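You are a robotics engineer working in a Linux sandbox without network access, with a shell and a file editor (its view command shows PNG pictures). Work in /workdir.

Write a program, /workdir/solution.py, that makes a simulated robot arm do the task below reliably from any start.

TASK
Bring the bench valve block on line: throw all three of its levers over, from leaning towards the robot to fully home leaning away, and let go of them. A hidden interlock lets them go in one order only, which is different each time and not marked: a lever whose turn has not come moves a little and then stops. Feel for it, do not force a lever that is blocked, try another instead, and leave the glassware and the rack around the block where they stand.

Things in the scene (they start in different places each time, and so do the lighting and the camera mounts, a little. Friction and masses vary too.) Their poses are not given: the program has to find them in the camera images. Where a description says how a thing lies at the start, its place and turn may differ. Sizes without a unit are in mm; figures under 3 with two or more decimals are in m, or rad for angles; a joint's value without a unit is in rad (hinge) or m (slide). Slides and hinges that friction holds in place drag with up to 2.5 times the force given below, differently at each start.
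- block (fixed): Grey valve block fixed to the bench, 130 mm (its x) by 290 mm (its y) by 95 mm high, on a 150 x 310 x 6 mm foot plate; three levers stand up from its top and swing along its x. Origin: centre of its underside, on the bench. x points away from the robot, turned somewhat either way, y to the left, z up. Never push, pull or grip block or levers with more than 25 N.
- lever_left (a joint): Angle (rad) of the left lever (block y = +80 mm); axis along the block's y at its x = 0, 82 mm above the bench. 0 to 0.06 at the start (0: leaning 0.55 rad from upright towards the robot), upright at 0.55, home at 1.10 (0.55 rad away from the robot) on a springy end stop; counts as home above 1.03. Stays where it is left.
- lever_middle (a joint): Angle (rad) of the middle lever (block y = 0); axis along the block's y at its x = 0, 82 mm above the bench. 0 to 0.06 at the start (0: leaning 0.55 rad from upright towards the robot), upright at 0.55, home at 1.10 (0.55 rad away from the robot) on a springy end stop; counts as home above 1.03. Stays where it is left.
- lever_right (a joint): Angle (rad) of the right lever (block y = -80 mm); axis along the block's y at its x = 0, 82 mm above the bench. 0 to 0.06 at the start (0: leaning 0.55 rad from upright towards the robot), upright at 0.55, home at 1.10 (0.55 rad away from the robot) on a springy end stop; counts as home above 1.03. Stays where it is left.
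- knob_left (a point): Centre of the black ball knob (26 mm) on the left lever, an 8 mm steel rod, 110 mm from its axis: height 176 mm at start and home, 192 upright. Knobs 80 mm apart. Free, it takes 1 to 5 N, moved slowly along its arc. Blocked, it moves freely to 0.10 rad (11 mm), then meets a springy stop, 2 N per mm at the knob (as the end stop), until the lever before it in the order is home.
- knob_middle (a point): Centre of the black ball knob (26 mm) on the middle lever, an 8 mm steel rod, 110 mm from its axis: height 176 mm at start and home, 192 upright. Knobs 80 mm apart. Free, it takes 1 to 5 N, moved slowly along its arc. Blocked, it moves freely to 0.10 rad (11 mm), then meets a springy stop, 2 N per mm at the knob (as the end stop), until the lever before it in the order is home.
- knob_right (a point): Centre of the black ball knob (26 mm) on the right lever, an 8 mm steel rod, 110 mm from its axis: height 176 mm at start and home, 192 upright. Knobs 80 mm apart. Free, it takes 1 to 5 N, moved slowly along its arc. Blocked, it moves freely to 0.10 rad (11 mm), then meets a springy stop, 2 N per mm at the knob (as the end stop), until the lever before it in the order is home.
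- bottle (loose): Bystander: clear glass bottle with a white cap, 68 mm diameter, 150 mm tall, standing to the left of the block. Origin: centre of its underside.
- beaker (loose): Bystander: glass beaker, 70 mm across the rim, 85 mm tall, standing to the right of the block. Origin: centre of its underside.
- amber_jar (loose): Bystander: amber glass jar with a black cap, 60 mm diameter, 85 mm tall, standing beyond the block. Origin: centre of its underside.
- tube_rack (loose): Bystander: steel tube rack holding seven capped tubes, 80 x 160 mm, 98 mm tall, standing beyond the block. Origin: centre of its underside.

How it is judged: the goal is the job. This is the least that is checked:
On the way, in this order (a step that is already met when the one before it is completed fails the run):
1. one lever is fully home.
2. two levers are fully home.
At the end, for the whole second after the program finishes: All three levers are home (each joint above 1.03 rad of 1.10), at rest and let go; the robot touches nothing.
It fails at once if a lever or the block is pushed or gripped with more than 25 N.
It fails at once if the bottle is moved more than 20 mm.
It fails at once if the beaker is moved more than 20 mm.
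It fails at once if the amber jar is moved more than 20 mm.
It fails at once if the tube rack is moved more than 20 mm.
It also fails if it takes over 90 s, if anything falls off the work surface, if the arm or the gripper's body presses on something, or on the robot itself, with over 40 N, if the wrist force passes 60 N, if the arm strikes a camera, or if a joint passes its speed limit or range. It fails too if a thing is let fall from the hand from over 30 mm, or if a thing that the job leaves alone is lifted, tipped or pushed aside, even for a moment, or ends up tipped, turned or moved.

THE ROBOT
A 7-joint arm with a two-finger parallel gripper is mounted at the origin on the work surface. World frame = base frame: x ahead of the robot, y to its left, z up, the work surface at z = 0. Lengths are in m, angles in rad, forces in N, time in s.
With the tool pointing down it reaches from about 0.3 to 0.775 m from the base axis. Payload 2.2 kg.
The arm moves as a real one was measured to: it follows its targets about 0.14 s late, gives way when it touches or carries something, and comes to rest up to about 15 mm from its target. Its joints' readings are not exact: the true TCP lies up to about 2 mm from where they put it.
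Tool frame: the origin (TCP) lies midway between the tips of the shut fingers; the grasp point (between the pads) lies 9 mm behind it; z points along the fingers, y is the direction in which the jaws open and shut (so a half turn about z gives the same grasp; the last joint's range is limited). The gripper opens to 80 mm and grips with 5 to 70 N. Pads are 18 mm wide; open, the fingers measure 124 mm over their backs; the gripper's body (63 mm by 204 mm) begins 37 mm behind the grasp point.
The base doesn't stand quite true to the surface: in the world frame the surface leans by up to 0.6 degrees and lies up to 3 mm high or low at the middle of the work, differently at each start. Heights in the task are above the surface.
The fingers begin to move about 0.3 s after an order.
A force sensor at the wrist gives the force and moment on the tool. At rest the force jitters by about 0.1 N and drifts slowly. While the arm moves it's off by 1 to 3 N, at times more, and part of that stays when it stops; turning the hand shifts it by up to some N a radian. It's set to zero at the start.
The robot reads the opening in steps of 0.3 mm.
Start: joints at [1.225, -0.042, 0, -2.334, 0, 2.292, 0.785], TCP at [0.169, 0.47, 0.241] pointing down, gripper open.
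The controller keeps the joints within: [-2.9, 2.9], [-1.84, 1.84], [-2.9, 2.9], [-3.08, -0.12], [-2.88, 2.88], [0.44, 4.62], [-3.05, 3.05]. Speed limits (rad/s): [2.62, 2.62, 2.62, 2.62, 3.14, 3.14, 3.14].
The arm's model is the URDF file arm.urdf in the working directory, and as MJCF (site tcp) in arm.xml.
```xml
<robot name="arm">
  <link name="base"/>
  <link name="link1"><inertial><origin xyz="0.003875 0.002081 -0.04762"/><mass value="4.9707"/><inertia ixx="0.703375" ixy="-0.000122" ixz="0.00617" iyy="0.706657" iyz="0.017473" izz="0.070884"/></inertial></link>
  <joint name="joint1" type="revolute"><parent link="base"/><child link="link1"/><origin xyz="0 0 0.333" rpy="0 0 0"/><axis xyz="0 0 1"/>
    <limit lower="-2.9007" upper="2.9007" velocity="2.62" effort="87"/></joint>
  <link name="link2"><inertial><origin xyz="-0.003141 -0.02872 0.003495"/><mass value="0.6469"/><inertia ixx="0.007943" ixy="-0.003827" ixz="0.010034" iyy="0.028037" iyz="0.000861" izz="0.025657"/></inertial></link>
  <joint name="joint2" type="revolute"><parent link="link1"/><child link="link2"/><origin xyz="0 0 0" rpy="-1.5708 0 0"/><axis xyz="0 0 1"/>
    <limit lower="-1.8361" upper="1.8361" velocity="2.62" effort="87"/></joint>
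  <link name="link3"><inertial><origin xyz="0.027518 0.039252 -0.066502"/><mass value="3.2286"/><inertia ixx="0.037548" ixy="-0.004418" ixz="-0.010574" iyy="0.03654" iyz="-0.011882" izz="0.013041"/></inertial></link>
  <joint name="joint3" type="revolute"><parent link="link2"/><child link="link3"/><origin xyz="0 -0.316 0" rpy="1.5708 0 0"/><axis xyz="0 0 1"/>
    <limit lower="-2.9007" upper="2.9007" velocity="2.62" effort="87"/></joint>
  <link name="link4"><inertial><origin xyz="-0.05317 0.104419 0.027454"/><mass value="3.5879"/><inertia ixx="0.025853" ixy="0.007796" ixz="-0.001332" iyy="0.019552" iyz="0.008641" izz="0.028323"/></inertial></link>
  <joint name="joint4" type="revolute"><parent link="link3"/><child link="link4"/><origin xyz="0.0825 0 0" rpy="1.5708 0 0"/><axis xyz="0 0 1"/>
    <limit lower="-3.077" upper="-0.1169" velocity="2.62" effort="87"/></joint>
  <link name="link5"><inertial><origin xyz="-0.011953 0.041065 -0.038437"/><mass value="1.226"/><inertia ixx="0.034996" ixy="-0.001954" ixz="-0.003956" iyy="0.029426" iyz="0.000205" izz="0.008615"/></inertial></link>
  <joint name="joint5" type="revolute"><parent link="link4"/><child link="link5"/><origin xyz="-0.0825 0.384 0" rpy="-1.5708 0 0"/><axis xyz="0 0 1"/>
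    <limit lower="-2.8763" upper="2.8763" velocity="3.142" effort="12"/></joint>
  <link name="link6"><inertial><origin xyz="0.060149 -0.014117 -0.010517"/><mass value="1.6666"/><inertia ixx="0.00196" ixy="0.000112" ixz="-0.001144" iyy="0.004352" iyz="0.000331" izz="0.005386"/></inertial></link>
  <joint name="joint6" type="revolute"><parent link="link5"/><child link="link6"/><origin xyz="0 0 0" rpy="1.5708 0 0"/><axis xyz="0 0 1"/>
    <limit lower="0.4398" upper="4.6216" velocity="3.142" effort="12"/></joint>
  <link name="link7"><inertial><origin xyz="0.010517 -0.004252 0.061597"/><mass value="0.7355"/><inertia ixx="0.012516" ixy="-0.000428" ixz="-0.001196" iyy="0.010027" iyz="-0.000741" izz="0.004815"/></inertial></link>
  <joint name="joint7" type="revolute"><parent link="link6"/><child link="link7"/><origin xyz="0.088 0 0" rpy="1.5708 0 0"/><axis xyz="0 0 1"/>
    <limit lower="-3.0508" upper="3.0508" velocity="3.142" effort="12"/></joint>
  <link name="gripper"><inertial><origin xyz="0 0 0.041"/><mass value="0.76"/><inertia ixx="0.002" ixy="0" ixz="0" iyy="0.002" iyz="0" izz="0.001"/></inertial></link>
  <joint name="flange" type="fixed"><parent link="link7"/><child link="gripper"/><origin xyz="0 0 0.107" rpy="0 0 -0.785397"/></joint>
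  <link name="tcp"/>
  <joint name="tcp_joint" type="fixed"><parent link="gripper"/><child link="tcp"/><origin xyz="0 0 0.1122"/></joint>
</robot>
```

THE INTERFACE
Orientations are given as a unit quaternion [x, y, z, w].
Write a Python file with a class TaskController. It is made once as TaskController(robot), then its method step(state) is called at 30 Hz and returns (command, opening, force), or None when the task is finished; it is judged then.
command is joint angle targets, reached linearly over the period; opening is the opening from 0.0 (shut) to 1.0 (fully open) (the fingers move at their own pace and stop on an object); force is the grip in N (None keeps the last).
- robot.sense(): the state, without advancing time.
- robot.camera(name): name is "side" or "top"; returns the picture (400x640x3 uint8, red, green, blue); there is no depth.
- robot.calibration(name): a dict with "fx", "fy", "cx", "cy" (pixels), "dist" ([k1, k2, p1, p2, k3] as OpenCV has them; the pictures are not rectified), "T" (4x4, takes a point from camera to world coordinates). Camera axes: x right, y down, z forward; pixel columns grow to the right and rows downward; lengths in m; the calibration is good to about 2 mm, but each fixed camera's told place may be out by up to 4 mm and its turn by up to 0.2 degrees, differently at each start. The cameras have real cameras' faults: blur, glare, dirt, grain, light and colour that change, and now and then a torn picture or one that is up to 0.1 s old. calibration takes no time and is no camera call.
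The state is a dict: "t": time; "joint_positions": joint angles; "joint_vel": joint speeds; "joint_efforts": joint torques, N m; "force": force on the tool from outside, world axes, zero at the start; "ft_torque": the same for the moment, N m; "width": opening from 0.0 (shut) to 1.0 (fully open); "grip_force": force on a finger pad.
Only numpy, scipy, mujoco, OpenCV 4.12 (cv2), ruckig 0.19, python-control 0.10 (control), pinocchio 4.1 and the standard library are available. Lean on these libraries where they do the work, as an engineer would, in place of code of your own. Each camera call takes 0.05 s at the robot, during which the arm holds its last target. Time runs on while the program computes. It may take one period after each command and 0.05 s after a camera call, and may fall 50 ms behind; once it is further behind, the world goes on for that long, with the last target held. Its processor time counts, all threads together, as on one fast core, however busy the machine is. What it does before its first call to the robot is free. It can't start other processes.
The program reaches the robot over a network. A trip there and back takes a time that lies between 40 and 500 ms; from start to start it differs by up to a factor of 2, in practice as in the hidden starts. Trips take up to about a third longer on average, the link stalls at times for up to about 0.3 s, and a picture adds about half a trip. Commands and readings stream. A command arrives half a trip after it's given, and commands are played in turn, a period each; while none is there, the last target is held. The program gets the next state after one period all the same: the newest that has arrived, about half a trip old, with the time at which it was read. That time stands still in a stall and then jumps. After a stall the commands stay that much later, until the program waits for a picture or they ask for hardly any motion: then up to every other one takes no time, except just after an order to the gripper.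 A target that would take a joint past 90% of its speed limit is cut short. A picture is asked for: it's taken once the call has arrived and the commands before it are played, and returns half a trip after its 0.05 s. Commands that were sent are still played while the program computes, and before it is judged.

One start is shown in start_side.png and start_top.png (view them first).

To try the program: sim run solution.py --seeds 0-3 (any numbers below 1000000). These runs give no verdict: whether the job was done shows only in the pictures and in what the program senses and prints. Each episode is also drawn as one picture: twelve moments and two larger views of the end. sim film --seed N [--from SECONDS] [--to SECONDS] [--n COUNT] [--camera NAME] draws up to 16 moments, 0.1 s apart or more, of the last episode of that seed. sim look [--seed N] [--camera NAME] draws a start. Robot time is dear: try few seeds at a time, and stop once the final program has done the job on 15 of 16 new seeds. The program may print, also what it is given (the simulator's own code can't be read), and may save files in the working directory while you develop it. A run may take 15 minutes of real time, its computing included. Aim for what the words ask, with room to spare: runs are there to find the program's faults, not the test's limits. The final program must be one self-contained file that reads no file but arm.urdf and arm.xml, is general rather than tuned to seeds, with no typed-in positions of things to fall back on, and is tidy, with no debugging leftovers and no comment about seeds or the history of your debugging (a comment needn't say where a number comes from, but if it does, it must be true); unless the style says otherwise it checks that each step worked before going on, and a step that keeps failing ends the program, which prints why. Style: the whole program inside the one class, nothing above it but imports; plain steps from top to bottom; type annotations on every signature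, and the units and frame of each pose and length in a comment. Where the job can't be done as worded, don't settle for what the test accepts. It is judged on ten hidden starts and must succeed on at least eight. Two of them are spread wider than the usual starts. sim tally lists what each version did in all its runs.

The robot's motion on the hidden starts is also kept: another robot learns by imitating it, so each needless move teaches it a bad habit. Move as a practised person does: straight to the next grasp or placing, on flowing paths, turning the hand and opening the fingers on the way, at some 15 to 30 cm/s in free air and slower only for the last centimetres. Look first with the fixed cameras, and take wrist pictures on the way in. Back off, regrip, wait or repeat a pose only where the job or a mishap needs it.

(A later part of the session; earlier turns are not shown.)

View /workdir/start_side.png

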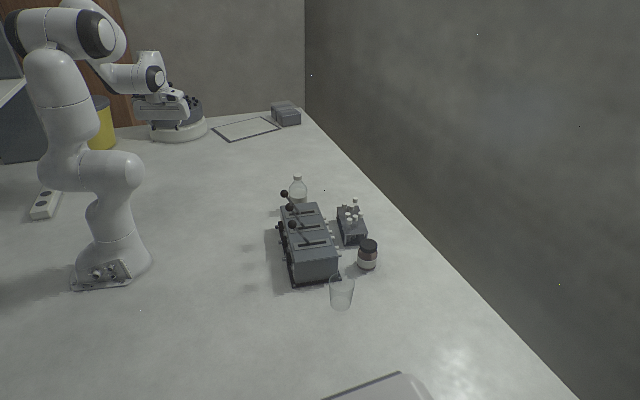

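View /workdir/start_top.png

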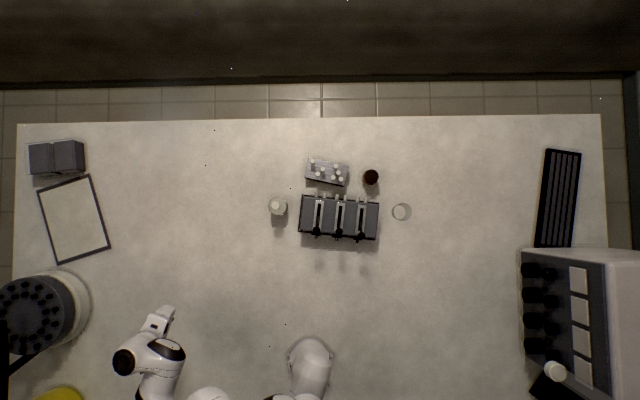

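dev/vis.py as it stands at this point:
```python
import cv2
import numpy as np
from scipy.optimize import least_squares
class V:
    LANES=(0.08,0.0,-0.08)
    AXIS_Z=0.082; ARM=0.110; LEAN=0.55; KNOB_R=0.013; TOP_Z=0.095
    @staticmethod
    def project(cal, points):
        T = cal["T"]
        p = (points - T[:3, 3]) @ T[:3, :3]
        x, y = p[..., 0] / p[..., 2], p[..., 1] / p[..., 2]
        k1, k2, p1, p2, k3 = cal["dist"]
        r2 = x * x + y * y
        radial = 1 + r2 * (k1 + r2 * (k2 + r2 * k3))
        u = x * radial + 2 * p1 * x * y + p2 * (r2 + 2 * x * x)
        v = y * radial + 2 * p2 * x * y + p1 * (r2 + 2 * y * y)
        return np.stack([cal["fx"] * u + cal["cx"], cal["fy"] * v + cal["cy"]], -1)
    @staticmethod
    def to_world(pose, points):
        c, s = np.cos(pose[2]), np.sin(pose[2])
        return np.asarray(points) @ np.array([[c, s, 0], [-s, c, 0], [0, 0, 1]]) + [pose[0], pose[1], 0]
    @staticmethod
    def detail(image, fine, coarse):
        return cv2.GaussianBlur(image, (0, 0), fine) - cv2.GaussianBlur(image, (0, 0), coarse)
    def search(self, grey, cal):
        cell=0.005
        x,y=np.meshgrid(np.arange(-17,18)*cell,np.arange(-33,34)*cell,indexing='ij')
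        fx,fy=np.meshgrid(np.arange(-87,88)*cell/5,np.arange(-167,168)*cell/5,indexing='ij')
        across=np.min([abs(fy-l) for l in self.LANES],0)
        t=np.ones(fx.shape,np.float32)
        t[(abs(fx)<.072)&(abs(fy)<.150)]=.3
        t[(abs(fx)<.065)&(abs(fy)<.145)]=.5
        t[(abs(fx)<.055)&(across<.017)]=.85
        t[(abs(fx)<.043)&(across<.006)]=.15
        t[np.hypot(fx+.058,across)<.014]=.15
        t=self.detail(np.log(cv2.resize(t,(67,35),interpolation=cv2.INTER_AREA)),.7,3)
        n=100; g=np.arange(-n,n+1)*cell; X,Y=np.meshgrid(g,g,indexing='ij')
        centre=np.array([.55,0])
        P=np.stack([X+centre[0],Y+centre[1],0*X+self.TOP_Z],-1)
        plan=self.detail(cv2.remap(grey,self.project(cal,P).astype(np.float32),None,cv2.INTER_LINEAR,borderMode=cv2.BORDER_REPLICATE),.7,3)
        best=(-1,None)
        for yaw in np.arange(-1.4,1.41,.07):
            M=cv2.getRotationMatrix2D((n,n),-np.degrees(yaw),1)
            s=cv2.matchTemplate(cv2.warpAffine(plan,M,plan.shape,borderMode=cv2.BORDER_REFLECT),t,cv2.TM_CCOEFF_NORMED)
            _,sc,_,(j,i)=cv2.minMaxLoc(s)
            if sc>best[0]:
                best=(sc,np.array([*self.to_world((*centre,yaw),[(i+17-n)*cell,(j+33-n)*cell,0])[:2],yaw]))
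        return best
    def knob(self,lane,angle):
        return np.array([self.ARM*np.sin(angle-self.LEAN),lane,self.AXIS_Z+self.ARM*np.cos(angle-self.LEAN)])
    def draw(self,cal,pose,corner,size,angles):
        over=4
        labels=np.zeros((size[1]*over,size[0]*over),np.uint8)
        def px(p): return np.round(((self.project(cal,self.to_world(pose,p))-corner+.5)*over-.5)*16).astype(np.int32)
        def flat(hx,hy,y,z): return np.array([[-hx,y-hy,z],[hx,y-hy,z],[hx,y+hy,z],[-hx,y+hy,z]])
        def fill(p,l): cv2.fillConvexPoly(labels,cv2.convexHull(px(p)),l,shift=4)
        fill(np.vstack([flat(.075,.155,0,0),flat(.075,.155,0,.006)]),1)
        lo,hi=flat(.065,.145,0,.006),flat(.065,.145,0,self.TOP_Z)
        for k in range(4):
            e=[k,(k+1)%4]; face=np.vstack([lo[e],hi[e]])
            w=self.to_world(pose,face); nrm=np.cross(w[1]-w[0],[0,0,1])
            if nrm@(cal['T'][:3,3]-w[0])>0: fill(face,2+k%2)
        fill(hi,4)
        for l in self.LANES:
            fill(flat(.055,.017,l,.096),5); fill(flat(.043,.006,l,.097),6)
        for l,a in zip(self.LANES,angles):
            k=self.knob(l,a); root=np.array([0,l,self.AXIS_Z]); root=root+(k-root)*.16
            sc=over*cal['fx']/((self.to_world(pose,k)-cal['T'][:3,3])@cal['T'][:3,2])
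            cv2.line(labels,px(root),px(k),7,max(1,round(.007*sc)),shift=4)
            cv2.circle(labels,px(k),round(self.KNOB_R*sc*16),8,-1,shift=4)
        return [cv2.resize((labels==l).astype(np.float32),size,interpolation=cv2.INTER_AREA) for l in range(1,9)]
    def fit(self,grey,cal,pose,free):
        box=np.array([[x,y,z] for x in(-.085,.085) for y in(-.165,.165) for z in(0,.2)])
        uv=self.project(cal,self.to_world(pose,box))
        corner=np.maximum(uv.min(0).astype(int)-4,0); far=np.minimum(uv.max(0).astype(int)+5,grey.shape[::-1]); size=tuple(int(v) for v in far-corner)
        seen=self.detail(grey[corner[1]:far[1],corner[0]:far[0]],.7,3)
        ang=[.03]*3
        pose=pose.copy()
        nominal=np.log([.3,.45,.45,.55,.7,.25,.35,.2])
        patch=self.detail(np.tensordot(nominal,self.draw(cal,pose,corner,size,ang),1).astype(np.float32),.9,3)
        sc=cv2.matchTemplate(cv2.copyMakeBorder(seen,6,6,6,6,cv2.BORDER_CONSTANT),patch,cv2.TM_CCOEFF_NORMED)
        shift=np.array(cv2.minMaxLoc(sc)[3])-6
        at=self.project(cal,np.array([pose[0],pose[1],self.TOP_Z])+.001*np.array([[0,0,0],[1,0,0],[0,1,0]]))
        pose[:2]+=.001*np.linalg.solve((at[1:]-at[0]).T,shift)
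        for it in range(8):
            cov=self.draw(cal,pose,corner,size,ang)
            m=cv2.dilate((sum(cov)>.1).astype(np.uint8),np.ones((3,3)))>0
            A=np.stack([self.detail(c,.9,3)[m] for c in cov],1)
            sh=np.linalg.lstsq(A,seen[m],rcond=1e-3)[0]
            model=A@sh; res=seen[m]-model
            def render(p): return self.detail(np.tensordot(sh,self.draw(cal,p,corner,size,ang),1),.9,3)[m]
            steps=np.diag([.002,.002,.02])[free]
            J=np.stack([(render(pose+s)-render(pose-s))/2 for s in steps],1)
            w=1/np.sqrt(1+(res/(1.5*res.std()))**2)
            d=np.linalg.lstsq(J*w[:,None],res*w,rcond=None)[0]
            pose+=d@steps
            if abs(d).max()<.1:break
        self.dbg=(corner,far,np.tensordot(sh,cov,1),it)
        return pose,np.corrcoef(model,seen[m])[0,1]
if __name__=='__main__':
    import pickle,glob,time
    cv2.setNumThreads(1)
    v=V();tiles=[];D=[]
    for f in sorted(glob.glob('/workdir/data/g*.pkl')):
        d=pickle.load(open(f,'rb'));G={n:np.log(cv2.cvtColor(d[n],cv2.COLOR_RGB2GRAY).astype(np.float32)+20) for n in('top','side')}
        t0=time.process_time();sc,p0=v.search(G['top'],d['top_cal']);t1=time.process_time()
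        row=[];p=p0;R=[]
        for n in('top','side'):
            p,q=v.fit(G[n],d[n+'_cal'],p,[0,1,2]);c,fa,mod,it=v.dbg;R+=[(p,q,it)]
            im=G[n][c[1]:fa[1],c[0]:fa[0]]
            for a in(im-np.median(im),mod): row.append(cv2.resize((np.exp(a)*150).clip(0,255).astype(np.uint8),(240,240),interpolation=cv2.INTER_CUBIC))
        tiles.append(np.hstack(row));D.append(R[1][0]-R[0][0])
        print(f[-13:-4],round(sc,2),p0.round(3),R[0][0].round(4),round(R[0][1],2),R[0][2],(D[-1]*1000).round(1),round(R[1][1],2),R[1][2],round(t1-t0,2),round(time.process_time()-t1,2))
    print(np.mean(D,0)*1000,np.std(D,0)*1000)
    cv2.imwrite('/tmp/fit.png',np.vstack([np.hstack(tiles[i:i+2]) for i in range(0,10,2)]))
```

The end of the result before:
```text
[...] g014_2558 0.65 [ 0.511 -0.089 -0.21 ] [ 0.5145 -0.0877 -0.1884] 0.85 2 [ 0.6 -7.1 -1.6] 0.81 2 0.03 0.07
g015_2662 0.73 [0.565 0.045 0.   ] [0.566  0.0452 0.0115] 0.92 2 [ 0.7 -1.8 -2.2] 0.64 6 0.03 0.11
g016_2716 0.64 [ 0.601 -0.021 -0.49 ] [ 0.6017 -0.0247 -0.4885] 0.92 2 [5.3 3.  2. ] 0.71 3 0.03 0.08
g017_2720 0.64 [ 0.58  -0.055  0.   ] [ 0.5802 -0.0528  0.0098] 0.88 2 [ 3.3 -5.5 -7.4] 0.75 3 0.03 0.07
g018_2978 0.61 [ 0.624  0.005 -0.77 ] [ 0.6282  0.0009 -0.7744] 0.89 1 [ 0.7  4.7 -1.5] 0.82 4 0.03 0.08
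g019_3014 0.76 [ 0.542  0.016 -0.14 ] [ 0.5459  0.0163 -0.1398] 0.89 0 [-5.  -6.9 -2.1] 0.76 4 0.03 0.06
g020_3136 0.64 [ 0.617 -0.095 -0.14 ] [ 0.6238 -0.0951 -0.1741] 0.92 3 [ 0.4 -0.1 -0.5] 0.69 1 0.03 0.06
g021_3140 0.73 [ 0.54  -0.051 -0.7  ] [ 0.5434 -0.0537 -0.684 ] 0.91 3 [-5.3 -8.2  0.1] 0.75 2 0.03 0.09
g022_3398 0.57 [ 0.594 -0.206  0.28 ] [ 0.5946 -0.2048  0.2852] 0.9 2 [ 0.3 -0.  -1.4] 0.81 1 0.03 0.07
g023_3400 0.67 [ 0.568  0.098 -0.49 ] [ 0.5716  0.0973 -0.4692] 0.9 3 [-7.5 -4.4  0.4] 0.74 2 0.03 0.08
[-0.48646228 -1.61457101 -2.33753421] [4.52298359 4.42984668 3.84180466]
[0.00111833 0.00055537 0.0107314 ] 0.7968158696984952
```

```bash
cd /workdir; python - <<'E'
v=open('dev/vis.py').read().split("if __name__")[0]
open('dev/exp1.py','w').write(v+'''
import mujoco,pickle,os
from scipy.spatial.transform import Rotation as Rot
class TaskController(V):
    def __init__(s,robot):
        s.m=mujoco.MjModel.from_xml_path('arm.xml');s.d=mujoco.MjData(s.m);s.r=robot
        G={n:np.log(cv2.cvtColor(robot.camera(n),cv2.COLOR_RGB2GRAY).astype(np.float32)+20) for n in('top','side')}
        C={n:robot.calibration(n) for n in G}
        p,_=s.fit(G['top'],C['top'],s.search(G['top'],C['top'])[1],[0,1,2]);p2,_=s.fit(G['side'],C['side'],p,[0,1,2])
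        s.pose=p+(p2-p)*[.5,.3,.3];print(p,p2)
        s.q=robot.sense()['joint_positions'].copy();s.log=[];s.g=s.run();s.bias=np.zeros(3)
        a=s.pose[2];s.B=Rot.from_euler('z',a).as_matrix();s.R=s.B@np.diag([1,-1,-1.])
    def fk(s,q):
        s.d.qpos[:]=q;mujoco.mj_kinematics(s.m,s.d);mujoco.mj_comPos(s.m,s.d);return s.d.site_xpos[0].copy(),s.d.site_xmat[0].reshape(3,3).copy()
    def ik(s,p,R):
        q=s.q.copy();J=np.zeros((6,7))
        for i in range(4):
            a,b=s.fk(q);mujoco.mj_jacSite(s.m,s.d,J[:3],J[3:],0)
            e=np.r_[p-a,Rot.from_matrix(R@b.T).as_rotvec()];P=np.linalg.pinv(J);n=np.zeros(7);n[2]=-q[2]*.1
            q+=P@e+n-P@J@n
        s.q=q;return q
    def loc(s,p):return (p-[*s.pose[:2],0])@s.B
    def step(s,st):
        s.st=st;p,R=s.fk(st['joint_positions']);s.p=s.loc(p);s.f=st['force']@s.B
        try:c,R2=next(s.g)
        except StopIteration:
            np.save('/workdir/data/exp1.npy',s.log);return None
        s.log.append(np.r_[st['t'],c,s.p,s.f,Rot.from_matrix(s.B.T@R@s.R.T@s.B).as_rotvec(),s.bias])
        return s.ik(s.to_world(s.pose,c+s.bias),R2),.08,20
    def go(s,b,T):
        a=s.c
        for u in np.linspace(0,1,int(T*30)):
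            u=u**3*(10-15*u+6*u*u);s.c=a+(b-a)*u;yield s.c,s.R
    def z(s,x):return .082+np.sqrt(.11**2-np.clip(x+.022,-.06,.06)**2)-.009
    def run(s):
        p,R=s.fk(s.q);a=s.loc(p);b=np.array([-.105,.08,.22]);w=Rot.from_matrix(s.R@R.T).as_rotvec();print(w)
        for u in np.linspace(0,1,90):
            u=u**3*(10-15*u+6*u*u);s.c=a+(b-a)*u;yield s.c,Rot.from_rotvec(w*u).as_matrix()@R
        for lane in s.LANES:
            yield from s.go(np.array([-.105,lane,s.z(-.105)]),1)
            for i in range(15):yield s.c,s.R
            for i in range(20):
                s.bias+=.08*(s.c-s.p);yield s.c,s.R
            f0=s.f.copy();x=-.105
            while x<.06 and np.linalg.norm(s.f-f0)<11:
                x+=(.015 if (x<-.045 or x>.025) else .05)/30;s.c=np.array([x,lane,s.z(x)]);yield s.c,s.R
            print(lane,x,s.p,s.f-f0)
            for i in range(10):yield s.c,s.R
            yield from s.go(np.array([-.105,lane,s.z(-.105)]),1.2)
''')
E
sim run dev/exp1.py --seeds 3; cat > dev/pl.py <<'E'
import numpy as np,matplotlib;matplotlib.use('Agg');import matplotlib.pyplot as P
L=np.load('data/exp1.npy');f,a=P.subplots(5,figsize=(18,14));t=L[:,0]
a[0].plot(t,L[:,1]*1e3,t,L[:,4]*1e3);a[1].plot(t,(L[:,4:7]-L[:,1:4]-L[:,13:16])*1e3);a[1].set_ylim(-25,25);a[2].plot(t,L[:,7:10]);a[3].plot(t[90:],L[90:,10:13]);a[4].plot(L[90:,4]*1e3,L[90:,7],'.-')
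[x.grid() for x in a];P.tight_layout();P.savefig('/tmp/p.png')
E
python dev/pl.py
```

```text
seed 3: ran (32.87 s, 0.12 s of it while the program computed)
  peaks (forces smoothed over 0.04 s; joint_speed as a share of its limit): {'wrist_N': 20.34, 'joint_speed': 0.32}
  printed:
    [5.79624615e-01 2.40590154e-04 1.21169668e-01] [ 0.5791229  -0.00723651  0.11470857]
    [ 5.51786556e-04 -6.96702200e-04 -1.10575828e+00]
    0.08 -0.0233333333333333 [-0.05717937  0.08000182  0.18267547] [-11.05467783   0.3070748    2.51625746]
    0.0 -0.008333333333333297 [-0.05297956 -0.00213011  0.1898218 ] [-11.31056771   1.02471757   3.55116983]
    -0.08 0.06000000000000007 [ 0.04246152 -0.08591418  0.16340296] [-9.95922237  0.58046826  3.6356738 ]
seed 3 drawn, picture: /workdir/pics/film_25_3.png
1 run
```

View /tmp/p.png

View /workdir/pics/film_25_3.png

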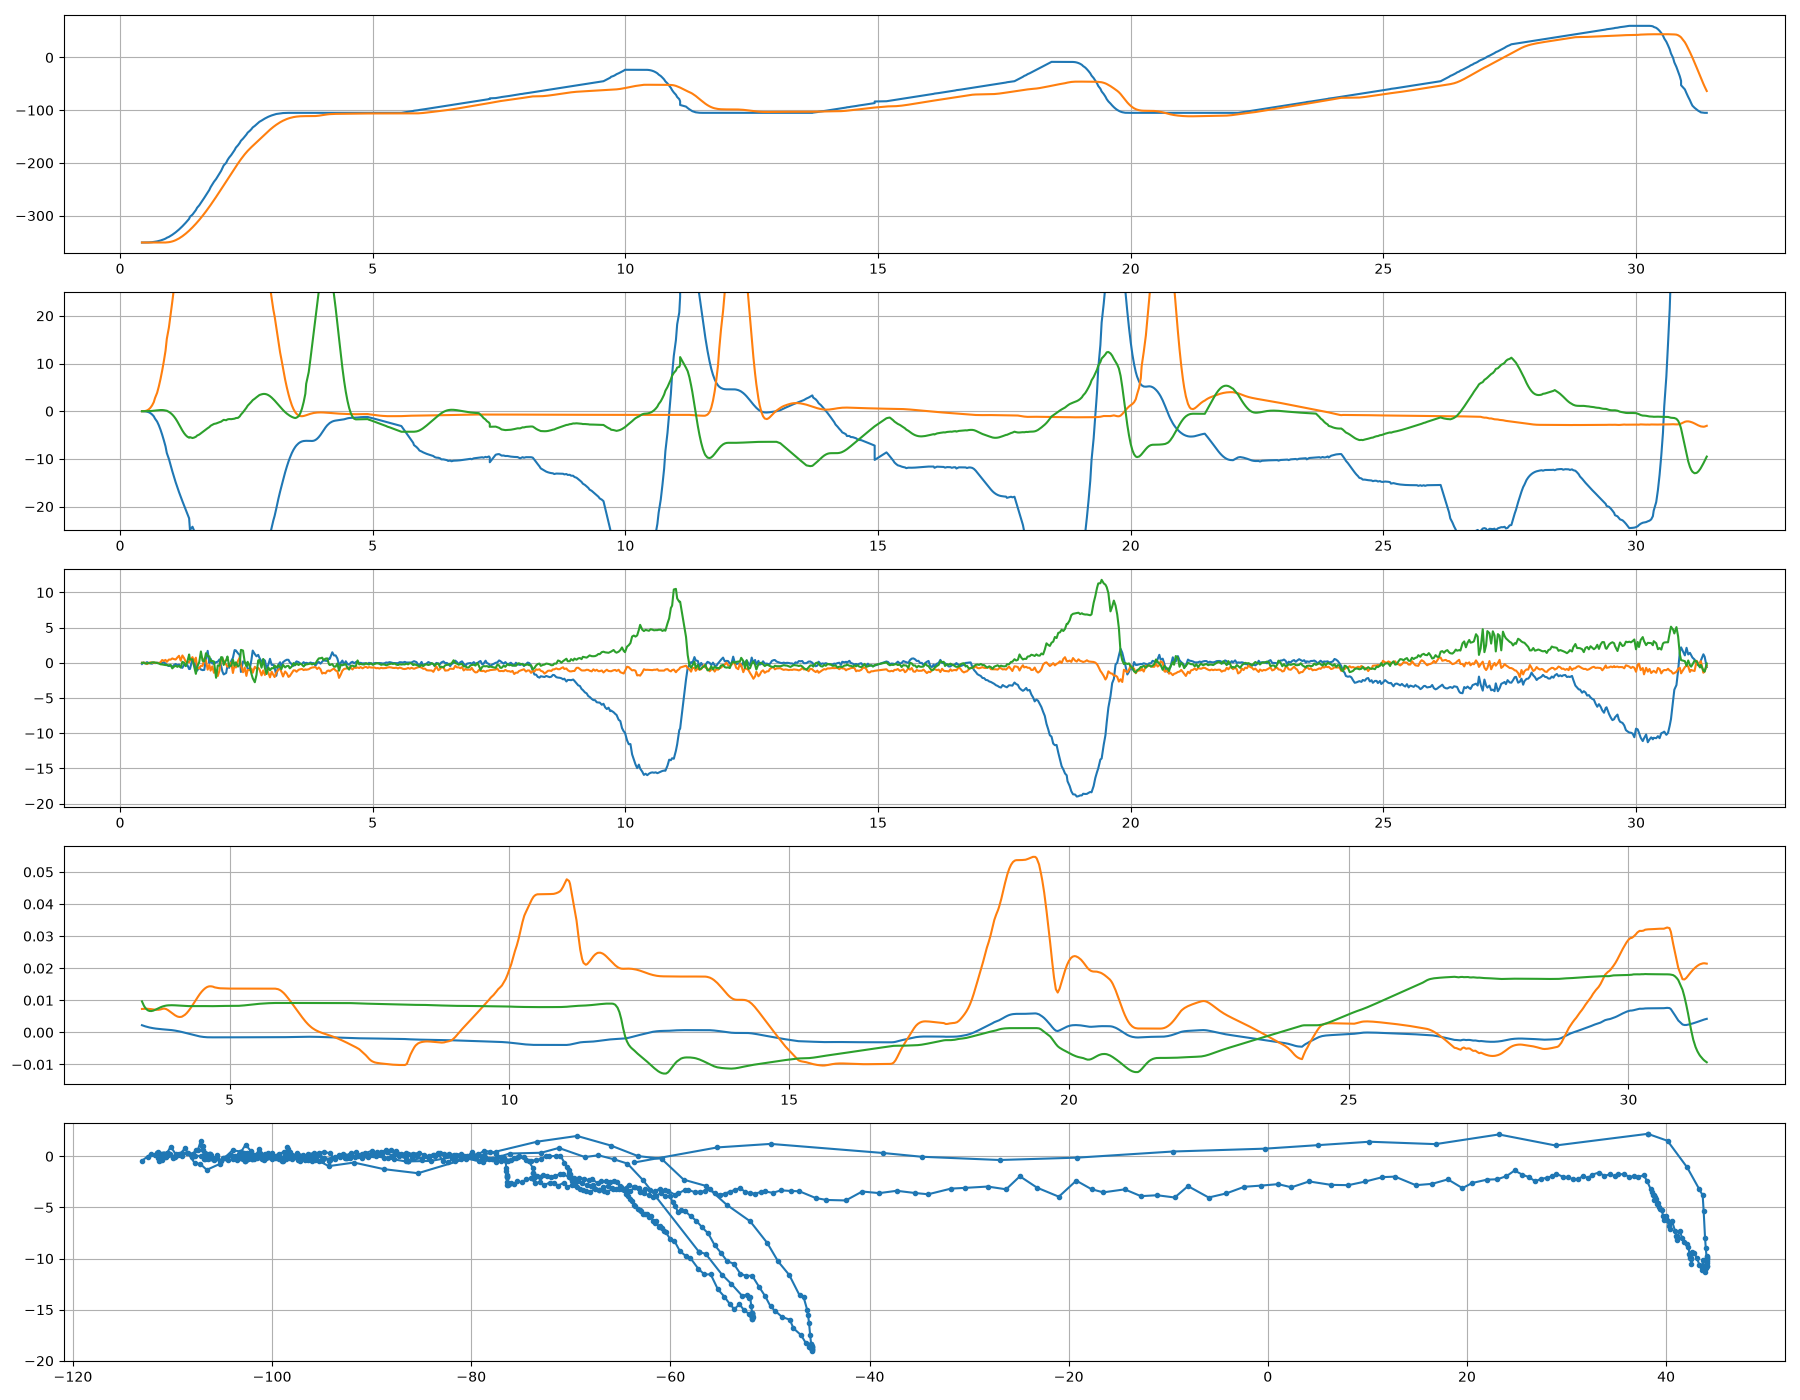

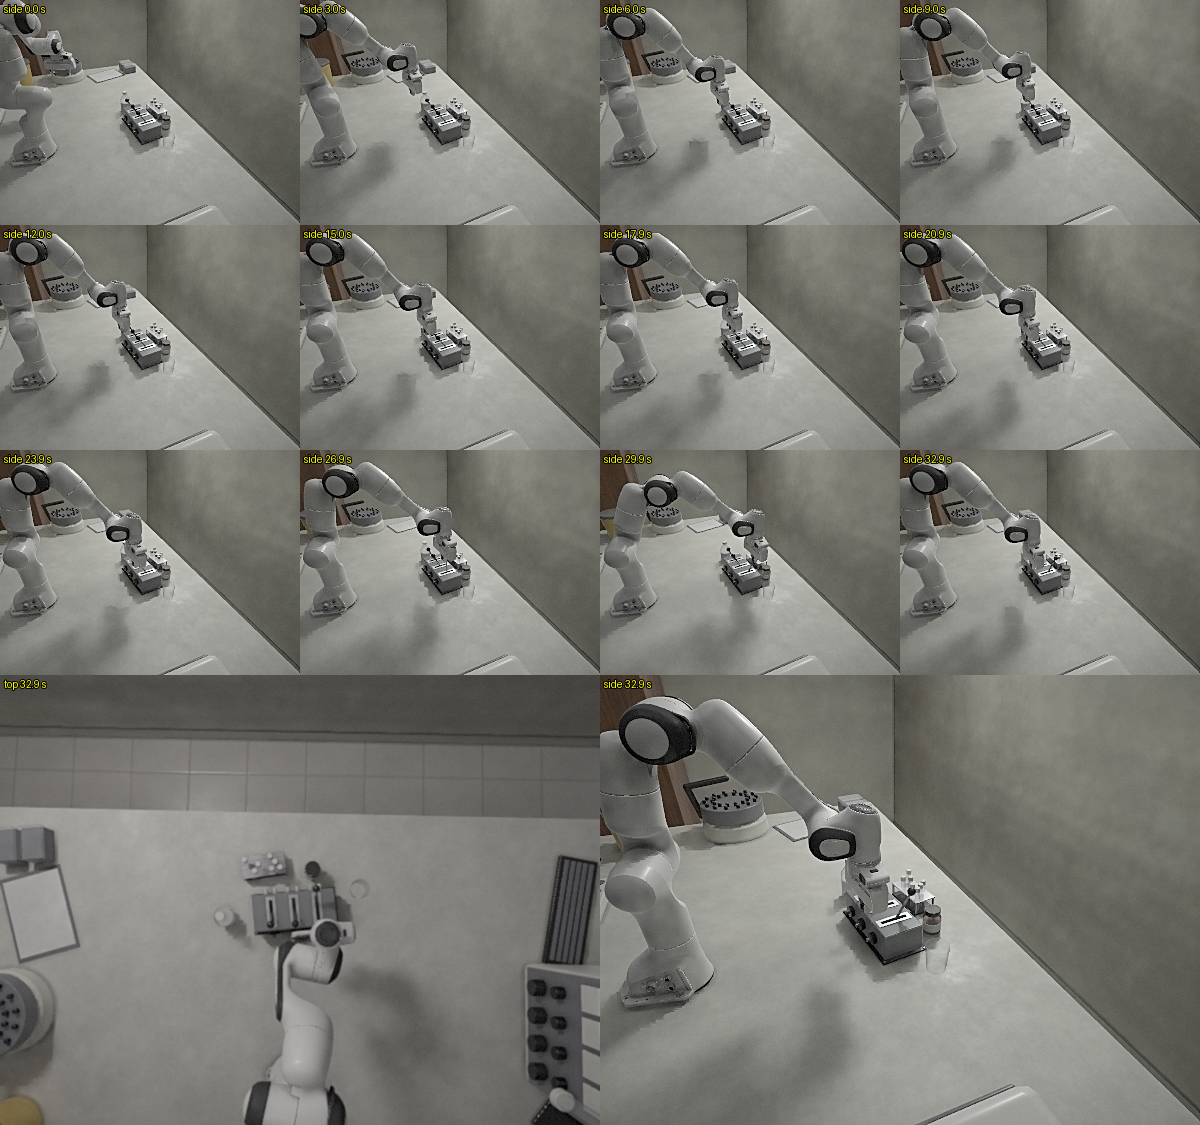

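```bash
cd /workdir; cat > solution.py <<'E'
from collections import deque
from typing import Any, Generator, Optional

import cv2
import mujoco
import numpy as np
from scipy.interpolate import BPoly
from scipy.spatial.transform import Rotation


class TaskController:
    """Throws the three interlocked levers of the valve block, finding their order by feel.

    1. Find the block in the two fixed cameras.
    2. Come in behind a knob, fingers nearly shut, and push it gently along its arc.
    3. If it meets a stop early it is blocked: ease off and try the next one.
       If not, carry it over until its end stop is felt.
    4. When all three are home, draw the hand clear.

    Units are m, rad, s and N. The world frame is the robot's base frame. The block frame has its
    origin in the middle of the block's underside, x the way the levers are thrown, y left, z up.
    A block pose is (x [m], y [m], yaw [rad]) in the world frame.
    """

    PERIOD = 1 / 30  # s

    # The valve block.
    LANES = {"left": 0.08, "middle": 0.0, "right": -0.08}  # m, block y of each lever
    TOP_Z = 0.095  # m, block z of the top face
    AXIS_Z = 0.082  # m, block z of the levers' axis
    LEVER_LENGTH = 0.110  # m, axis to knob centre
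    KNOB_RADIUS = 0.013  # m
    START, UPRIGHT, HOME = 0.03, 0.55, 1.10  # rad, lever angles
    PLATE, SLOT = (0.055, 0.017), (0.043, 0.006)  # m, half sizes (block x, y) of the trim on top

    # The hand. The knob is pushed with the sides of both fingers, resting in the gap between them.
    OPENING = 0.08  # share of the full opening
    GRIP = 20.0  # N, holds the fingers in place
    BEHIND = 0.020  # m, TCP behind the knob's centre, along block x
    BELOW = 0.013  # m, TCP below the knob's centre, along block z
    ENTRY_X = -0.088  # m, block x of the TCP where a push begins, short of any knob
    TURN_X = -0.150  # m, block x of the control points that bend a path round the knobs
    CLEAR_Z = 0.240  # m, block z at which the TCP passes over knobs and glassware

    # The arm.
    JOINT_LOW = np.array([-2.85, -1.80, -2.85, -3.03, -2.83, 0.49, -3.00])  # rad
    JOINT_HIGH = np.array([2.85, 1.80, 2.85, -0.47, 2.83, 4.57, 3.00])  # rad
    FRICTION_LAG = np.zeros(7)  # rad, by which a moving joint trails its target
    STIFFNESS = 750.0  # N/m at the TCP, roughly

    # Speeds and forces.
    AIR_SPEED, AIR_ACCELERATION = 0.30, 1.0  # m/s, m/s^2, peaks in free air
    TOUCH_SPEED = 0.040  # m/s, where a stop may be met
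    CREEP_SPEED = 0.015  # m/s, as the force nears its limit
    THROW_SPEED = 0.120  # m/s, between the interlock and the end stop
    BLOCKED_FORCES = (7.0, 10.0, 14.0)  # N along the arc; the next is used only if no lever yields
    STOP_FORCE = 3.5  # N along the arc, over the lever's drag, that marks the end stop
    MAX_FORCE = 18.0  # N in any direction

    def __init__(self, robot: Any) -> None:
        self.robot = robot
        self.model = mujoco.MjModel.from_xml_path("arm.xml")
        self.data = mujoco.MjData(self.model)
        self.template = self.top_template()

        self.state = robot.sense()
        self.stale = 0  # periods since the last new reading
        self.pose = np.zeros(3)  # block pose (m, m, rad), world frame; set by find_block
        self.joints = np.array(self.state["joint_positions"])  # rad, planned joint angles
        self.joint_lead = np.zeros(7)  # rad, added to them against joint friction
        self.hand = self.kinematics(self.joints)[1]  # planned tool orientation, world frame
        self.trail: deque = deque(maxlen=30)  # m, block frame, latest planned TCP positions
        self.trim = np.zeros(3)  # m, block frame, correction for the arm's sag
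        self.give = 0.0  # m, block x, allowance for the arm yielding to a lever
        self.forces: deque = deque(maxlen=12)  # N, world frame, latest readings
        self.steps = self.run()

    def step(self, state: dict) -> Optional[tuple]:
        """Return (joint targets [rad], opening, grip [N]), or None when finished."""
        self.stale = self.stale + 1 if state["t"] <= self.state["t"] else 0
        self.state = state
        self.forces.append(state["force"])
        try:
            return next(self.steps), self.OPENING, self.GRIP
        except StopIteration:
            return None
        except RuntimeError as problem:
            print(f"Stopped: {problem}")
            return None

    # ------------------------------------------------------------------ the job

    def run(self) -> Generator[np.ndarray, None, None]:
        """The whole job, yielding joint targets (rad) once a period."""
        self.pose = self.find_block()
        self.trail.append(self.tcp())

        standing = list(self.LANES)  # levers that are not home
        untried = list(standing)  # those of them that may be next in the order
        limits = list(self.BLOCKED_FORCES)
        mishaps = 0
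        outcome = "start"
        while standing:
            lever = min(untried, key=lambda name: abs(self.LANES[name] - self.trail[-1][1]))
            yield from self.glide(self.route(lever, standing, outcome), self.TOUCH_SPEED)
            outcome = yield from self.push(self.LANES[lever], limits[0])
            print(f"{self.state['t']:.1f} s: {lever} lever {outcome}")

            if outcome == "home":
                standing.remove(lever)
                untried = list(standing)
            elif outcome == "blocked":
                untried.remove(lever)
                if not untried:
                    untried = list(standing)
                    limits.pop(0)
            else:
                mishaps += 1
            if not limits or mishaps > 2:
                break

        yield from self.withdraw()
        if standing:
            raise RuntimeError(f"could not throw {standing}; the last try was {outcome}")
        print("All three levers are home and let go.")

    def route(self, lever: str, standing: list, outcome: str) -> list:
        """Control points (m, block frame) of the way to the entry point behind a lever."""
        x, y, z = self.trail[-1]
        lane = self.LANES[lever]
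        entry = self.on_arc(self.ENTRY_X, lane)
        line_up = [self.TURN_X, lane, entry[2]]
        if outcome == "start":
            return [[self.TURN_X, lane, self.CLEAR_Z], line_up, entry]
        if outcome == "missed":
            above = [x, y, self.CLEAR_Z + 0.04]
            return [above, above, [self.TURN_X, lane, above[2]], line_up, line_up, entry]
        if "middle" not in standing and y * lane < 0 and x > 0:
            y /= 2
        return [[self.TURN_X, y, z + 0.015], line_up, entry]

    def glide(self, points: list, end_speed: float) -> Generator[np.ndarray, None, None]:
        """Move through free air on a Bezier curve, turning the hand square to the block.

        points: control points (m, block frame); end_speed: m/s along block x on arrival.
        """
        start, end = self.trail[-1], np.array(points[-1])
        phase = np.linspace(0, 1, 50)
        for duration in np.arange(0.5, 8.0, 0.1):
            run_in = np.array([end_speed * duration / (len(points) + 2), 0, 0])
            controls = np.array([start, start, *points[:-1], end - run_in, end])
            curve = BPoly(controls[:, None, :], [0, duration])
            speed, acceleration = (
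                np.linalg.norm(curve(phase * duration, order), axis=1).max() for order in (1, 2)
            )
            if speed <= self.AIR_SPEED and acceleration <= self.AIR_ACCELERATION:
                break

        first = self.hand
        square = Rotation.from_euler("xz", [np.pi, self.pose[2]])
        turn = (square * first.inv()).as_rotvec()
        count = round(duration / self.PERIOD)
        released = False
        for done in np.arange(1, count + 1) / count:
            force = np.linalg.norm(self.force())
            released = released or force < self.STOP_FORCE
            if released and force > self.MAX_FORCE:
                raise RuntimeError("the hand ran into something on its way")
            self.hand = Rotation.from_rotvec(turn * done**2 * (3 - 2 * done)) * first
            self.give *= 0.7
            yield self.aim(curve(done * duration))

    def push(self, lane: float, blocked_force: float) -> Generator[np.ndarray, None, str]:
        """Push the knob at block y = lane (m) along its arc until something stops it.

        blocked_force: N along the arc. Returns "home", "blocked", "stuck" or "missed".
        """
        if self.state["width"] > self.OPENING + 0.1:
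            raise RuntimeError("the fingers did not close")
        home_x = self.knob(lane, self.HOME)[0] - self.BEHIND  # m, block x of the TCP
        zero = np.median(self.forces, axis=0)  # N, world frame, the reading in free air
        drags = []  # N along the arc, met in the middle of the throw
        x, speed = self.trail[-1][0], self.TOUCH_SPEED
        deadline = self.state["t"] + 12.0
        while self.state["t"] < deadline:
            # Feel how far the lever has come and how hard it pushes back.
            angle = self.lever_angle(self.tcp()[0])
            lean = angle - self.UPRIGHT
            force = (self.force() - zero) @ self.turn(self.pose)  # N, block frame
            resistance = -force @ [np.cos(lean), 0, -np.sin(lean)]
            if 0.35 < angle < 0.85:
                drags.append(resistance)
            near_home = angle > self.HOME - 0.15 and len(drags) > 0
            if near_home:
                limit = max(np.median(drags), 1.0) + self.STOP_FORCE
            else:
                limit = blocked_force + (3.0 if drags else 0.0)

            # Stop at the interlock, at the end stop, or where neither is what was met.
            if resistance > limit or np.linalg.norm(force) > self.MAX_FORCE:
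                if near_home and resistance > limit:
                    return "home"
                return "stuck" if drags else "blocked"
            if angle > self.HOME + 0.25:
                return "missed"

            # Go briskly only once past the interlock, and never on without fresh readings.
            if angle > 0.24 and x < home_x - 0.015:
                wanted = min(self.THROW_SPEED, self.TOUCH_SPEED + 4 * (home_x - 0.015 - x))
            else:
                wanted = self.TOUCH_SPEED
            wanted = np.interp(limit - resistance, [0.5, 3.5], [self.CREEP_SPEED, wanted])
            speed = min(0.0 if self.stale > 2 else wanted, speed + 0.5 * self.PERIOD)

            # Part of the advance only bends the arm; the rest moves the hand along the arc.
            bend = np.clip(max(-force[0], 0) / self.STIFFNESS - self.give, -0.002, 0.002) * 0.3
            self.give += bend
            x += speed * self.PERIOD - bend
            yield self.aim(self.on_arc(x, lane))
        return "stuck"

    def withdraw(self) -> Generator[np.ndarray, None, None]:
        """Draw the hand back and up from the last knob, and see that it has come away."""
        x, y, z = self.trail[-1]
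        clear = np.array([x - 0.05, y, z + 0.04])  # m, block frame
        yield from self.glide([[x - 0.03, y, z + 0.01], clear], 0.0)
        for _ in range(60):
            if np.linalg.norm(self.tcp() - clear) < 0.02:
                return
            yield self.aim(clear)
        raise RuntimeError("the hand did not come clear of the lever")

    # ------------------------------------------------------------------ geometry

    def knob(self, lane: float, angle: float) -> np.ndarray:
        """Centre (m, block frame) of the knob at block y = lane (m) for a lever angle (rad)."""
        lean = angle - self.UPRIGHT
        return np.array([0, lane, self.AXIS_Z]) + self.LEVER_LENGTH * np.array(
            [np.sin(lean), 0, np.cos(lean)]
        )

    def lever_angle(self, x: float) -> float:
        """Angle (rad) of a lever whose knob lies against the fingers, the TCP at block x (m)."""
        return self.UPRIGHT + np.arcsin(np.clip((x + self.BEHIND) / self.LEVER_LENGTH, -1, 1))

    def on_arc(self, x: float, lane: float) -> np.ndarray:
        """TCP position (m, block frame) for pushing a knob, at block x and y = lane (m)."""
        angle = np.clip(self.lever_angle(x), self.START, self.HOME)
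        return np.array([x, lane, self.knob(lane, angle)[2] - self.BELOW])

    @staticmethod
    def turn(pose: np.ndarray) -> np.ndarray:
        """Matrix that turns block axes into world axes for a block pose (m, m, rad)."""
        cos, sin = np.cos(pose[2]), np.sin(pose[2])
        return np.array([[cos, -sin, 0], [sin, cos, 0], [0, 0, 1]])

    def to_world(self, pose: np.ndarray, points: np.ndarray) -> np.ndarray:
        """Points (m) from the block frame to the world frame, for a block pose (m, m, rad)."""
        return points @ self.turn(pose).T + [pose[0], pose[1], 0]

    # ------------------------------------------------------------------ the arm

    def kinematics(self, joints: np.ndarray) -> tuple:
        """TCP position (m) and tool orientation, both in the world frame, for joints (rad)."""
        self.data.qpos[:] = joints
        mujoco.mj_kinematics(self.model, self.data)
        mujoco.mj_comPos(self.model, self.data)
        site = self.data.site("tcp")
        return site.xpos.copy(), Rotation.from_matrix(site.xmat.reshape(3, 3))

    def tcp(self) -> np.ndarray:
        """Measured TCP position (m, block frame)."""
        position = self.kinematics(self.state["joint_positions"])[0]
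        return (position - [self.pose[0], self.pose[1], 0]) @ self.turn(self.pose)

    def force(self) -> np.ndarray:
        """Measured force on the tool (N, world frame), lightly smoothed."""
        return np.mean(list(self.forces)[-2:], axis=0)

    def aim(self, position: np.ndarray) -> np.ndarray:
        """Joint targets (rad) that bring the TCP to a position (m, block frame)."""
        # The readings trail the plan, so only their distance from the planned path is corrected.
        self.trail.append(position)
        if not self.stale:
            starts = np.array(self.trail)[:-1] - self.tcp()
            legs = np.diff(self.trail, axis=0)
            along = -np.sum(starts * legs, axis=1) / (np.sum(legs**2, axis=1) + 1e-12)
            errors = starts + np.clip(along, 0, 1)[:, None] * legs
            error = errors[np.linalg.norm(errors, axis=1).argmin()]
            self.trim = np.clip(self.trim + 1.5 * self.PERIOD * error, -0.015, 0.015)
        target = self.to_world(self.pose, position + self.trim + [self.give, 0, 0])

        # Damped least squares; the spare freedom keeps the elbow in the arm's upright plane.
        joints = self.joints
        jacobian = np.zeros((6, 7))
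        for _ in range(3):
            place, hand = self.kinematics(joints)
            mujoco.mj_jacSite(
                self.model, self.data, jacobian[:3], jacobian[3:], self.model.site("tcp").id
            )
            miss = np.r_[target - place, (self.hand * hand.inv()).as_rotvec()]
            spare = -0.1 * joints * np.eye(7)[2]
            damped = jacobian @ jacobian.T + 1e-4 * np.eye(6)
            change = spare + jacobian.T @ np.linalg.solve(damped, miss - jacobian @ spare)
            joints = np.clip(joints + change, self.JOINT_LOW, self.JOINT_HIGH)

        # Lead each joint by what its friction holds it back.
        travel = np.clip(joints - self.joints, -0.05, 0.05)
        self.joints = self.joints + travel
        self.joint_lead = np.clip(self.joint_lead + travel, -self.FRICTION_LAG, self.FRICTION_LAG)
        return self.joints + self.joint_lead

    # ------------------------------------------------------------------ finding the block

    def find_block(self) -> np.ndarray:
        """Block pose (m, m, rad; world frame), taking new pictures while the cameras disagree."""
        top, side = self.robot.calibration("top"), self.robot.calibration("side")
        best_match, best_pose = 0.0, None
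        for _ in range(4):
            top_picture, side_picture = self.picture("top"), self.picture("side")
            from_top, top_match = self.fit(top_picture, top, self.search(top_picture, top))
            from_side, side_match = self.fit(side_picture, side, from_top)
            difference = from_side - from_top
            if top_match > 0.75 and side_match > 0.55 and np.all(abs(difference) < [0.015, 0.015, 0.04]):
                # The side camera looks along world y, so it counts for less there.
                return from_top + difference * [0.5, 0.35, 0.3]
            if top_match > best_match:
                best_match, best_pose = top_match, from_top
        if best_match < 0.65:
            raise RuntimeError("the valve block was not found in the pictures")
        return best_pose

    def picture(self, camera: str) -> np.ndarray:
        """A picture as log brightness, so that contrasts do not depend on the lighting."""
        grey = cv2.cvtColor(self.robot.camera(camera), cv2.COLOR_RGB2GRAY)
        return np.log(grey.astype(np.float32) + 20)

    @staticmethod
    def detail(image: np.ndarray) -> np.ndarray:
        """The image without its grain and its broad shading."""
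        return cv2.GaussianBlur(image, (0, 0), 0.8) - cv2.GaussianBlur(image, (0, 0), 3)

    @staticmethod
    def project(calibration: dict, points: np.ndarray) -> np.ndarray:
        """Pixels (column, row) of points (m, world frame)."""
        mount = np.asarray(calibration["T"])
        seen = (points - mount[:3, 3]) @ mount[:3, :3]  # m, camera frame
        x, y = seen[..., 0] / seen[..., 2], seen[..., 1] / seen[..., 2]
        k1, k2, p1, p2, k3 = calibration["dist"]
        r2 = x * x + y * y
        radial = 1 + r2 * (k1 + r2 * (k2 + r2 * k3))
        u = x * radial + 2 * p1 * x * y + p2 * (r2 + 2 * x * x)
        v = y * radial + 2 * p2 * x * y + p1 * (r2 + 2 * y * y)
        return np.stack(
            [calibration["fx"] * u + calibration["cx"], calibration["fy"] * v + calibration["cy"]], -1
        )

    def top_template(self) -> np.ndarray:
        """The block from above in 5 mm cells, rows along block x and columns along block y."""
        x, y = np.mgrid[-87:88, -167:168] * 0.001  # m, block frame
        across = np.min([abs(y - lane) for lane in self.LANES.values()], axis=0)
        shade = np.ones(x.shape, np.float32)
        shade[(abs(x) < 0.072) & (abs(y) < 0.150)] = 0.3
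        shade[(abs(x) < 0.065) & (abs(y) < 0.145)] = 0.5
        shade[(abs(x) < self.PLATE[0]) & (across < self.PLATE[1])] = 0.85
        shade[(abs(x) < self.SLOT[0]) & (across < self.SLOT[1])] = 0.15
        shade[np.hypot(x - self.knob(0, self.START)[0], across) < self.KNOB_RADIUS] = 0.15
        return self.detail(np.log(cv2.resize(shade, (67, 35), interpolation=cv2.INTER_AREA)))

    def search(self, picture: np.ndarray, calibration: dict) -> np.ndarray:
        """Rough block pose (m, m, rad; world frame): the best match over the arm's whole reach."""
        cell, half = 0.005, 110  # m per cell, and cells from the middle of the plan to its edge
        middle = np.array([0.5, 0.0])  # m, world frame
        x, y = np.mgrid[-half : half + 1, -half : half + 1] * cell + middle[:, None, None]
        pixels = self.project(calibration, np.stack([x, y, np.full_like(x, self.TOP_Z)], -1))
        plan = cv2.remap(
            picture, pixels.astype(np.float32), None, cv2.INTER_LINEAR, None, cv2.BORDER_REPLICATE
        )
        plan = self.detail(plan)

        matches = []
        for yaw in np.arange(-1.4, 1.41, 0.07):
            unturn = cv2.getRotationMatrix2D((half, half), -np.degrees(yaw), 1)
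            turned = cv2.warpAffine(plan, unturn, plan.shape, borderMode=cv2.BORDER_REFLECT)
            scores = cv2.matchTemplate(turned, self.template, cv2.TM_CCOEFF_NORMED)
            _, score, _, (column, row) = cv2.minMaxLoc(scores)
            offset = ([row, column] + np.array(self.template.shape) // 2 - half) * cell
            place = self.to_world(np.r_[middle, yaw], np.r_[offset, 0])
            matches.append((score, place[0], place[1], yaw))
        return np.array(max(matches)[1:])

    def draw(self, calibration: dict, pose: np.ndarray, corner: np.ndarray, size: tuple) -> np.ndarray:
        """Share of each pixel of a window (corner and size in pixels) covered by each block part.

        pose: block pose (m, m, rad), world frame. The parts are the foot, the end faces, the long
        faces, the top, the plates, the slots, the rods and the knobs.
        """
        fine = 4
        parts = np.zeros((size[1] * fine, size[0] * fine), np.uint8)
        mount = np.asarray(calibration["T"])

        def pixels(points: np.ndarray) -> np.ndarray:
            """Sixteenths of a fine pixel, for points (m, block frame)."""
            window = self.project(calibration, self.to_world(pose, points)) - corner
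            return np.round(((window + 0.5) * fine - 0.5) * 16).astype(np.int32)

        def level(half_x: float, half_y: float, y: float, z: float) -> np.ndarray:
            """Corners (m, block frame) of a level rectangle about (0, y, z)."""
            return np.array([[-1, -1, 0], [1, -1, 0], [1, 1, 0], [-1, 1, 0]]) * [half_x, half_y, 0] + [0, y, z]

        def fill(points: np.ndarray, part: int) -> None:
            """Paint the outline of points (m, block frame)."""
            cv2.fillConvexPoly(parts, cv2.convexHull(pixels(points)), part, shift=4)

        fill(np.vstack([level(0.075, 0.155, 0, 0), level(0.075, 0.155, 0, 0.006)]), 1)
        low, high = level(0.065, 0.145, 0, 0.006), level(0.065, 0.145, 0, self.TOP_Z)
        for side in range(4):
            edge = [side, (side + 1) % 4]
            first, second = self.to_world(pose, low[edge])
            if np.cross(second - first, [0, 0, 1]) @ (mount[:3, 3] - first) > 0:
                fill(np.vstack([low[edge], high[edge]]), 2 + side % 2)
        fill(high, 4)
        for lane in self.LANES.values():
            fill(level(*self.PLATE, lane, self.TOP_Z + 0.001), 5)
            fill(level(*self.SLOT, lane, self.TOP_Z + 0.002), 6)
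        for lane in self.LANES.values():
            knob = self.knob(lane, self.START)
            root = 0.84 * np.array([0, lane, self.AXIS_Z]) + 0.16 * knob  # where the rod comes out
            depth = (self.to_world(pose, knob) - mount[:3, 3]) @ mount[:3, 2]
            scale = fine * calibration["fx"] / depth  # fine pixels per m
            cv2.line(parts, pixels(root), pixels(knob), 7, max(1, round(0.007 * scale)), shift=4)
            cv2.circle(parts, pixels(knob), round(self.KNOB_RADIUS * scale * 16), 8, -1, shift=4)
        layers = [np.float32(parts == part) for part in range(1, 9)]
        return np.array([cv2.resize(layer, size, interpolation=cv2.INTER_AREA) for layer in layers])

    def fit(self, picture: np.ndarray, calibration: dict, pose: np.ndarray) -> tuple:
        """Refine a block pose (m, m, rad; world frame) by laying a drawing over the picture.

        Returns the pose and how well the two then match (a correlation).
        """
        box = np.array([[x, y, z] for x in (-0.09, 0.09) for y in (-0.17, 0.17) for z in (0, 0.2)])
        outline = self.project(calibration, self.to_world(pose, box)).astype(int)
        corner = np.maximum(outline.min(axis=0) - 5, 0)
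        far = np.minimum(outline.max(axis=0) + 6, picture.shape[::-1])
        size = tuple(int(length) for length in far - corner)
        if min(size) < 30:
            return pose, 0.0
        seen = self.detail(picture[corner[1] : far[1], corner[0] : far[0]])

        def drawing(trial: np.ndarray, shades: np.ndarray) -> np.ndarray:
            """The block at a pose (m, m, rad; world frame), each part in its shade."""
            layers = self.draw(calibration, trial, corner, size)
            return self.detail(np.tensordot(shades, layers, 1).astype(np.float32))

        # Slide a drawing in typical shades over the picture, by whole pixels.
        typical = np.log([0.3, 0.45, 0.45, 0.55, 0.7, 0.25, 0.35, 0.2])
        scores = cv2.matchTemplate(np.pad(seen, 7), drawing(pose, typical), cv2.TM_CCOEFF_NORMED)
        shift = np.array(cv2.minMaxLoc(scores)[3]) - 7
        probes = self.project(calibration, np.r_[pose[:2], self.TOP_Z] + 0.001 * np.eye(3, k=-1))
        pose = pose + np.r_[0.001 * np.linalg.solve((probes[1:] - probes[0]).T, shift), 0]

        # Then fit the shades and the pose by turns, discounting shadows and glints.
        nudges = np.diag([0.002, 0.002, 0.02])  # m, m, rad
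        for _ in range(8):
            layers = self.draw(calibration, pose, corner, size)
            inside = cv2.dilate(np.uint8(layers.sum(axis=0) > 0.1), np.ones((3, 3))) > 0
            basis = np.stack([self.detail(layer)[inside] for layer in layers], axis=1)
            unexplained = basis.T @ (seen[inside] - basis @ typical)
            shades = typical + np.linalg.solve(basis.T @ basis + RIDGE * np.eye(8), unexplained)
            residual = seen[inside] - basis @ shades
            slopes = np.stack(
                [(drawing(pose + n, shades) - drawing(pose - n, shades))[inside] / 2 for n in nudges], 1
            )
            weights = 1 / np.hypot(1, residual / (1.5 * residual.std()))
            change = np.linalg.lstsq(slopes * weights[:, None], residual * weights, rcond=None)[0]
            pose = pose + change @ nudges
            if abs(change).max() < 0.07:
                break
        return pose, np.corrcoef(basis @ shades, seen[inside])[0, 1]
E
cat > dev/vt.py <<'E'
import sys;sys.path.insert(0,'.')
import solution,pickle,glob,numpy as np
class R:
    def __init__(s,d):s.d=d
    def sense(s):return dict(t=0,joint_positions=np.array([1.225,-0.042,0,-2.334,0,2.292,0.785]))
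    def camera(s,n):return s.d[n]
    def calibration(s,n):return s.d[n+'_cal']
if __name__=='__main__':
 for ridge in (.001,1,4,15):
  solution.RIDGE=ridge;rng=np.random.default_rng(0);S=[];D=[];M=[]
  for f in sorted(glob.glob('data/g*.pkl')):
    r=R(pickle.load(open(f,'rb')));c=solution.TaskController(r);p=c.search(c.picture('top'),r.calibration('top'));s=[];m=[];ps=[]
    for n in('top','side'):
        o=[c.fit(c.picture(n),r.calibration(n),p+rng.uniform(-1,1,3)*[.008,.008,.03 if n=='top' else .01]) for k in range(5)]
        P=np.array([a for a,b in o]);p=np.median(P,0);s+=list(np.ptp(P,axis=0));m.append(min(b for a,b in o));ps.append(p)
    S.append(s);M.append(m);D.append(ps[1]-ps[0])
  print(ridge,(np.mean(S,0)*1e3).round(1),(np.max(S,0)*1e3).round(1),np.min(M,0).round(2),(np.mean(D,0)*1e3).round(1),(np.std(D,0)*1e3).round(1))
E
OMP_NUM_THREADS=1 python dev/vt.py
```

```text
0.001 [0.4 0.1 1.7 0.2 0.6 1.5] [1.7 0.4 5.8 1.7 4.7 7.5] [0.8  0.59] [-0.4 -1.7 -2.5] [4.5 4.4 3.9]
1 [0.3 0.1 1.7 0.2 0.6 1.5] [1.1 0.3 6.7 1.  5.2 5.3] [0.79 0.59] [-0.5 -1.9 -2.3] [4.4 4.4 4.1]
4 [0.3 0.1 1.8 0.2 0.6 1.8] [ 1.2  0.5 11.1  0.8  4.8  5.6] [0.77 0.57] [-0.6 -2.1 -2.1] [4.4 4.5 4.2]
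15 [0.3 0.1 2.1 0.3 0.6 2.2] [ 2.2  1.1 21.   1.5  4.4  8.6] [0.71 0.56] [-0.7 -2.2 -1.8] [4.3 4.6 4.7]
```

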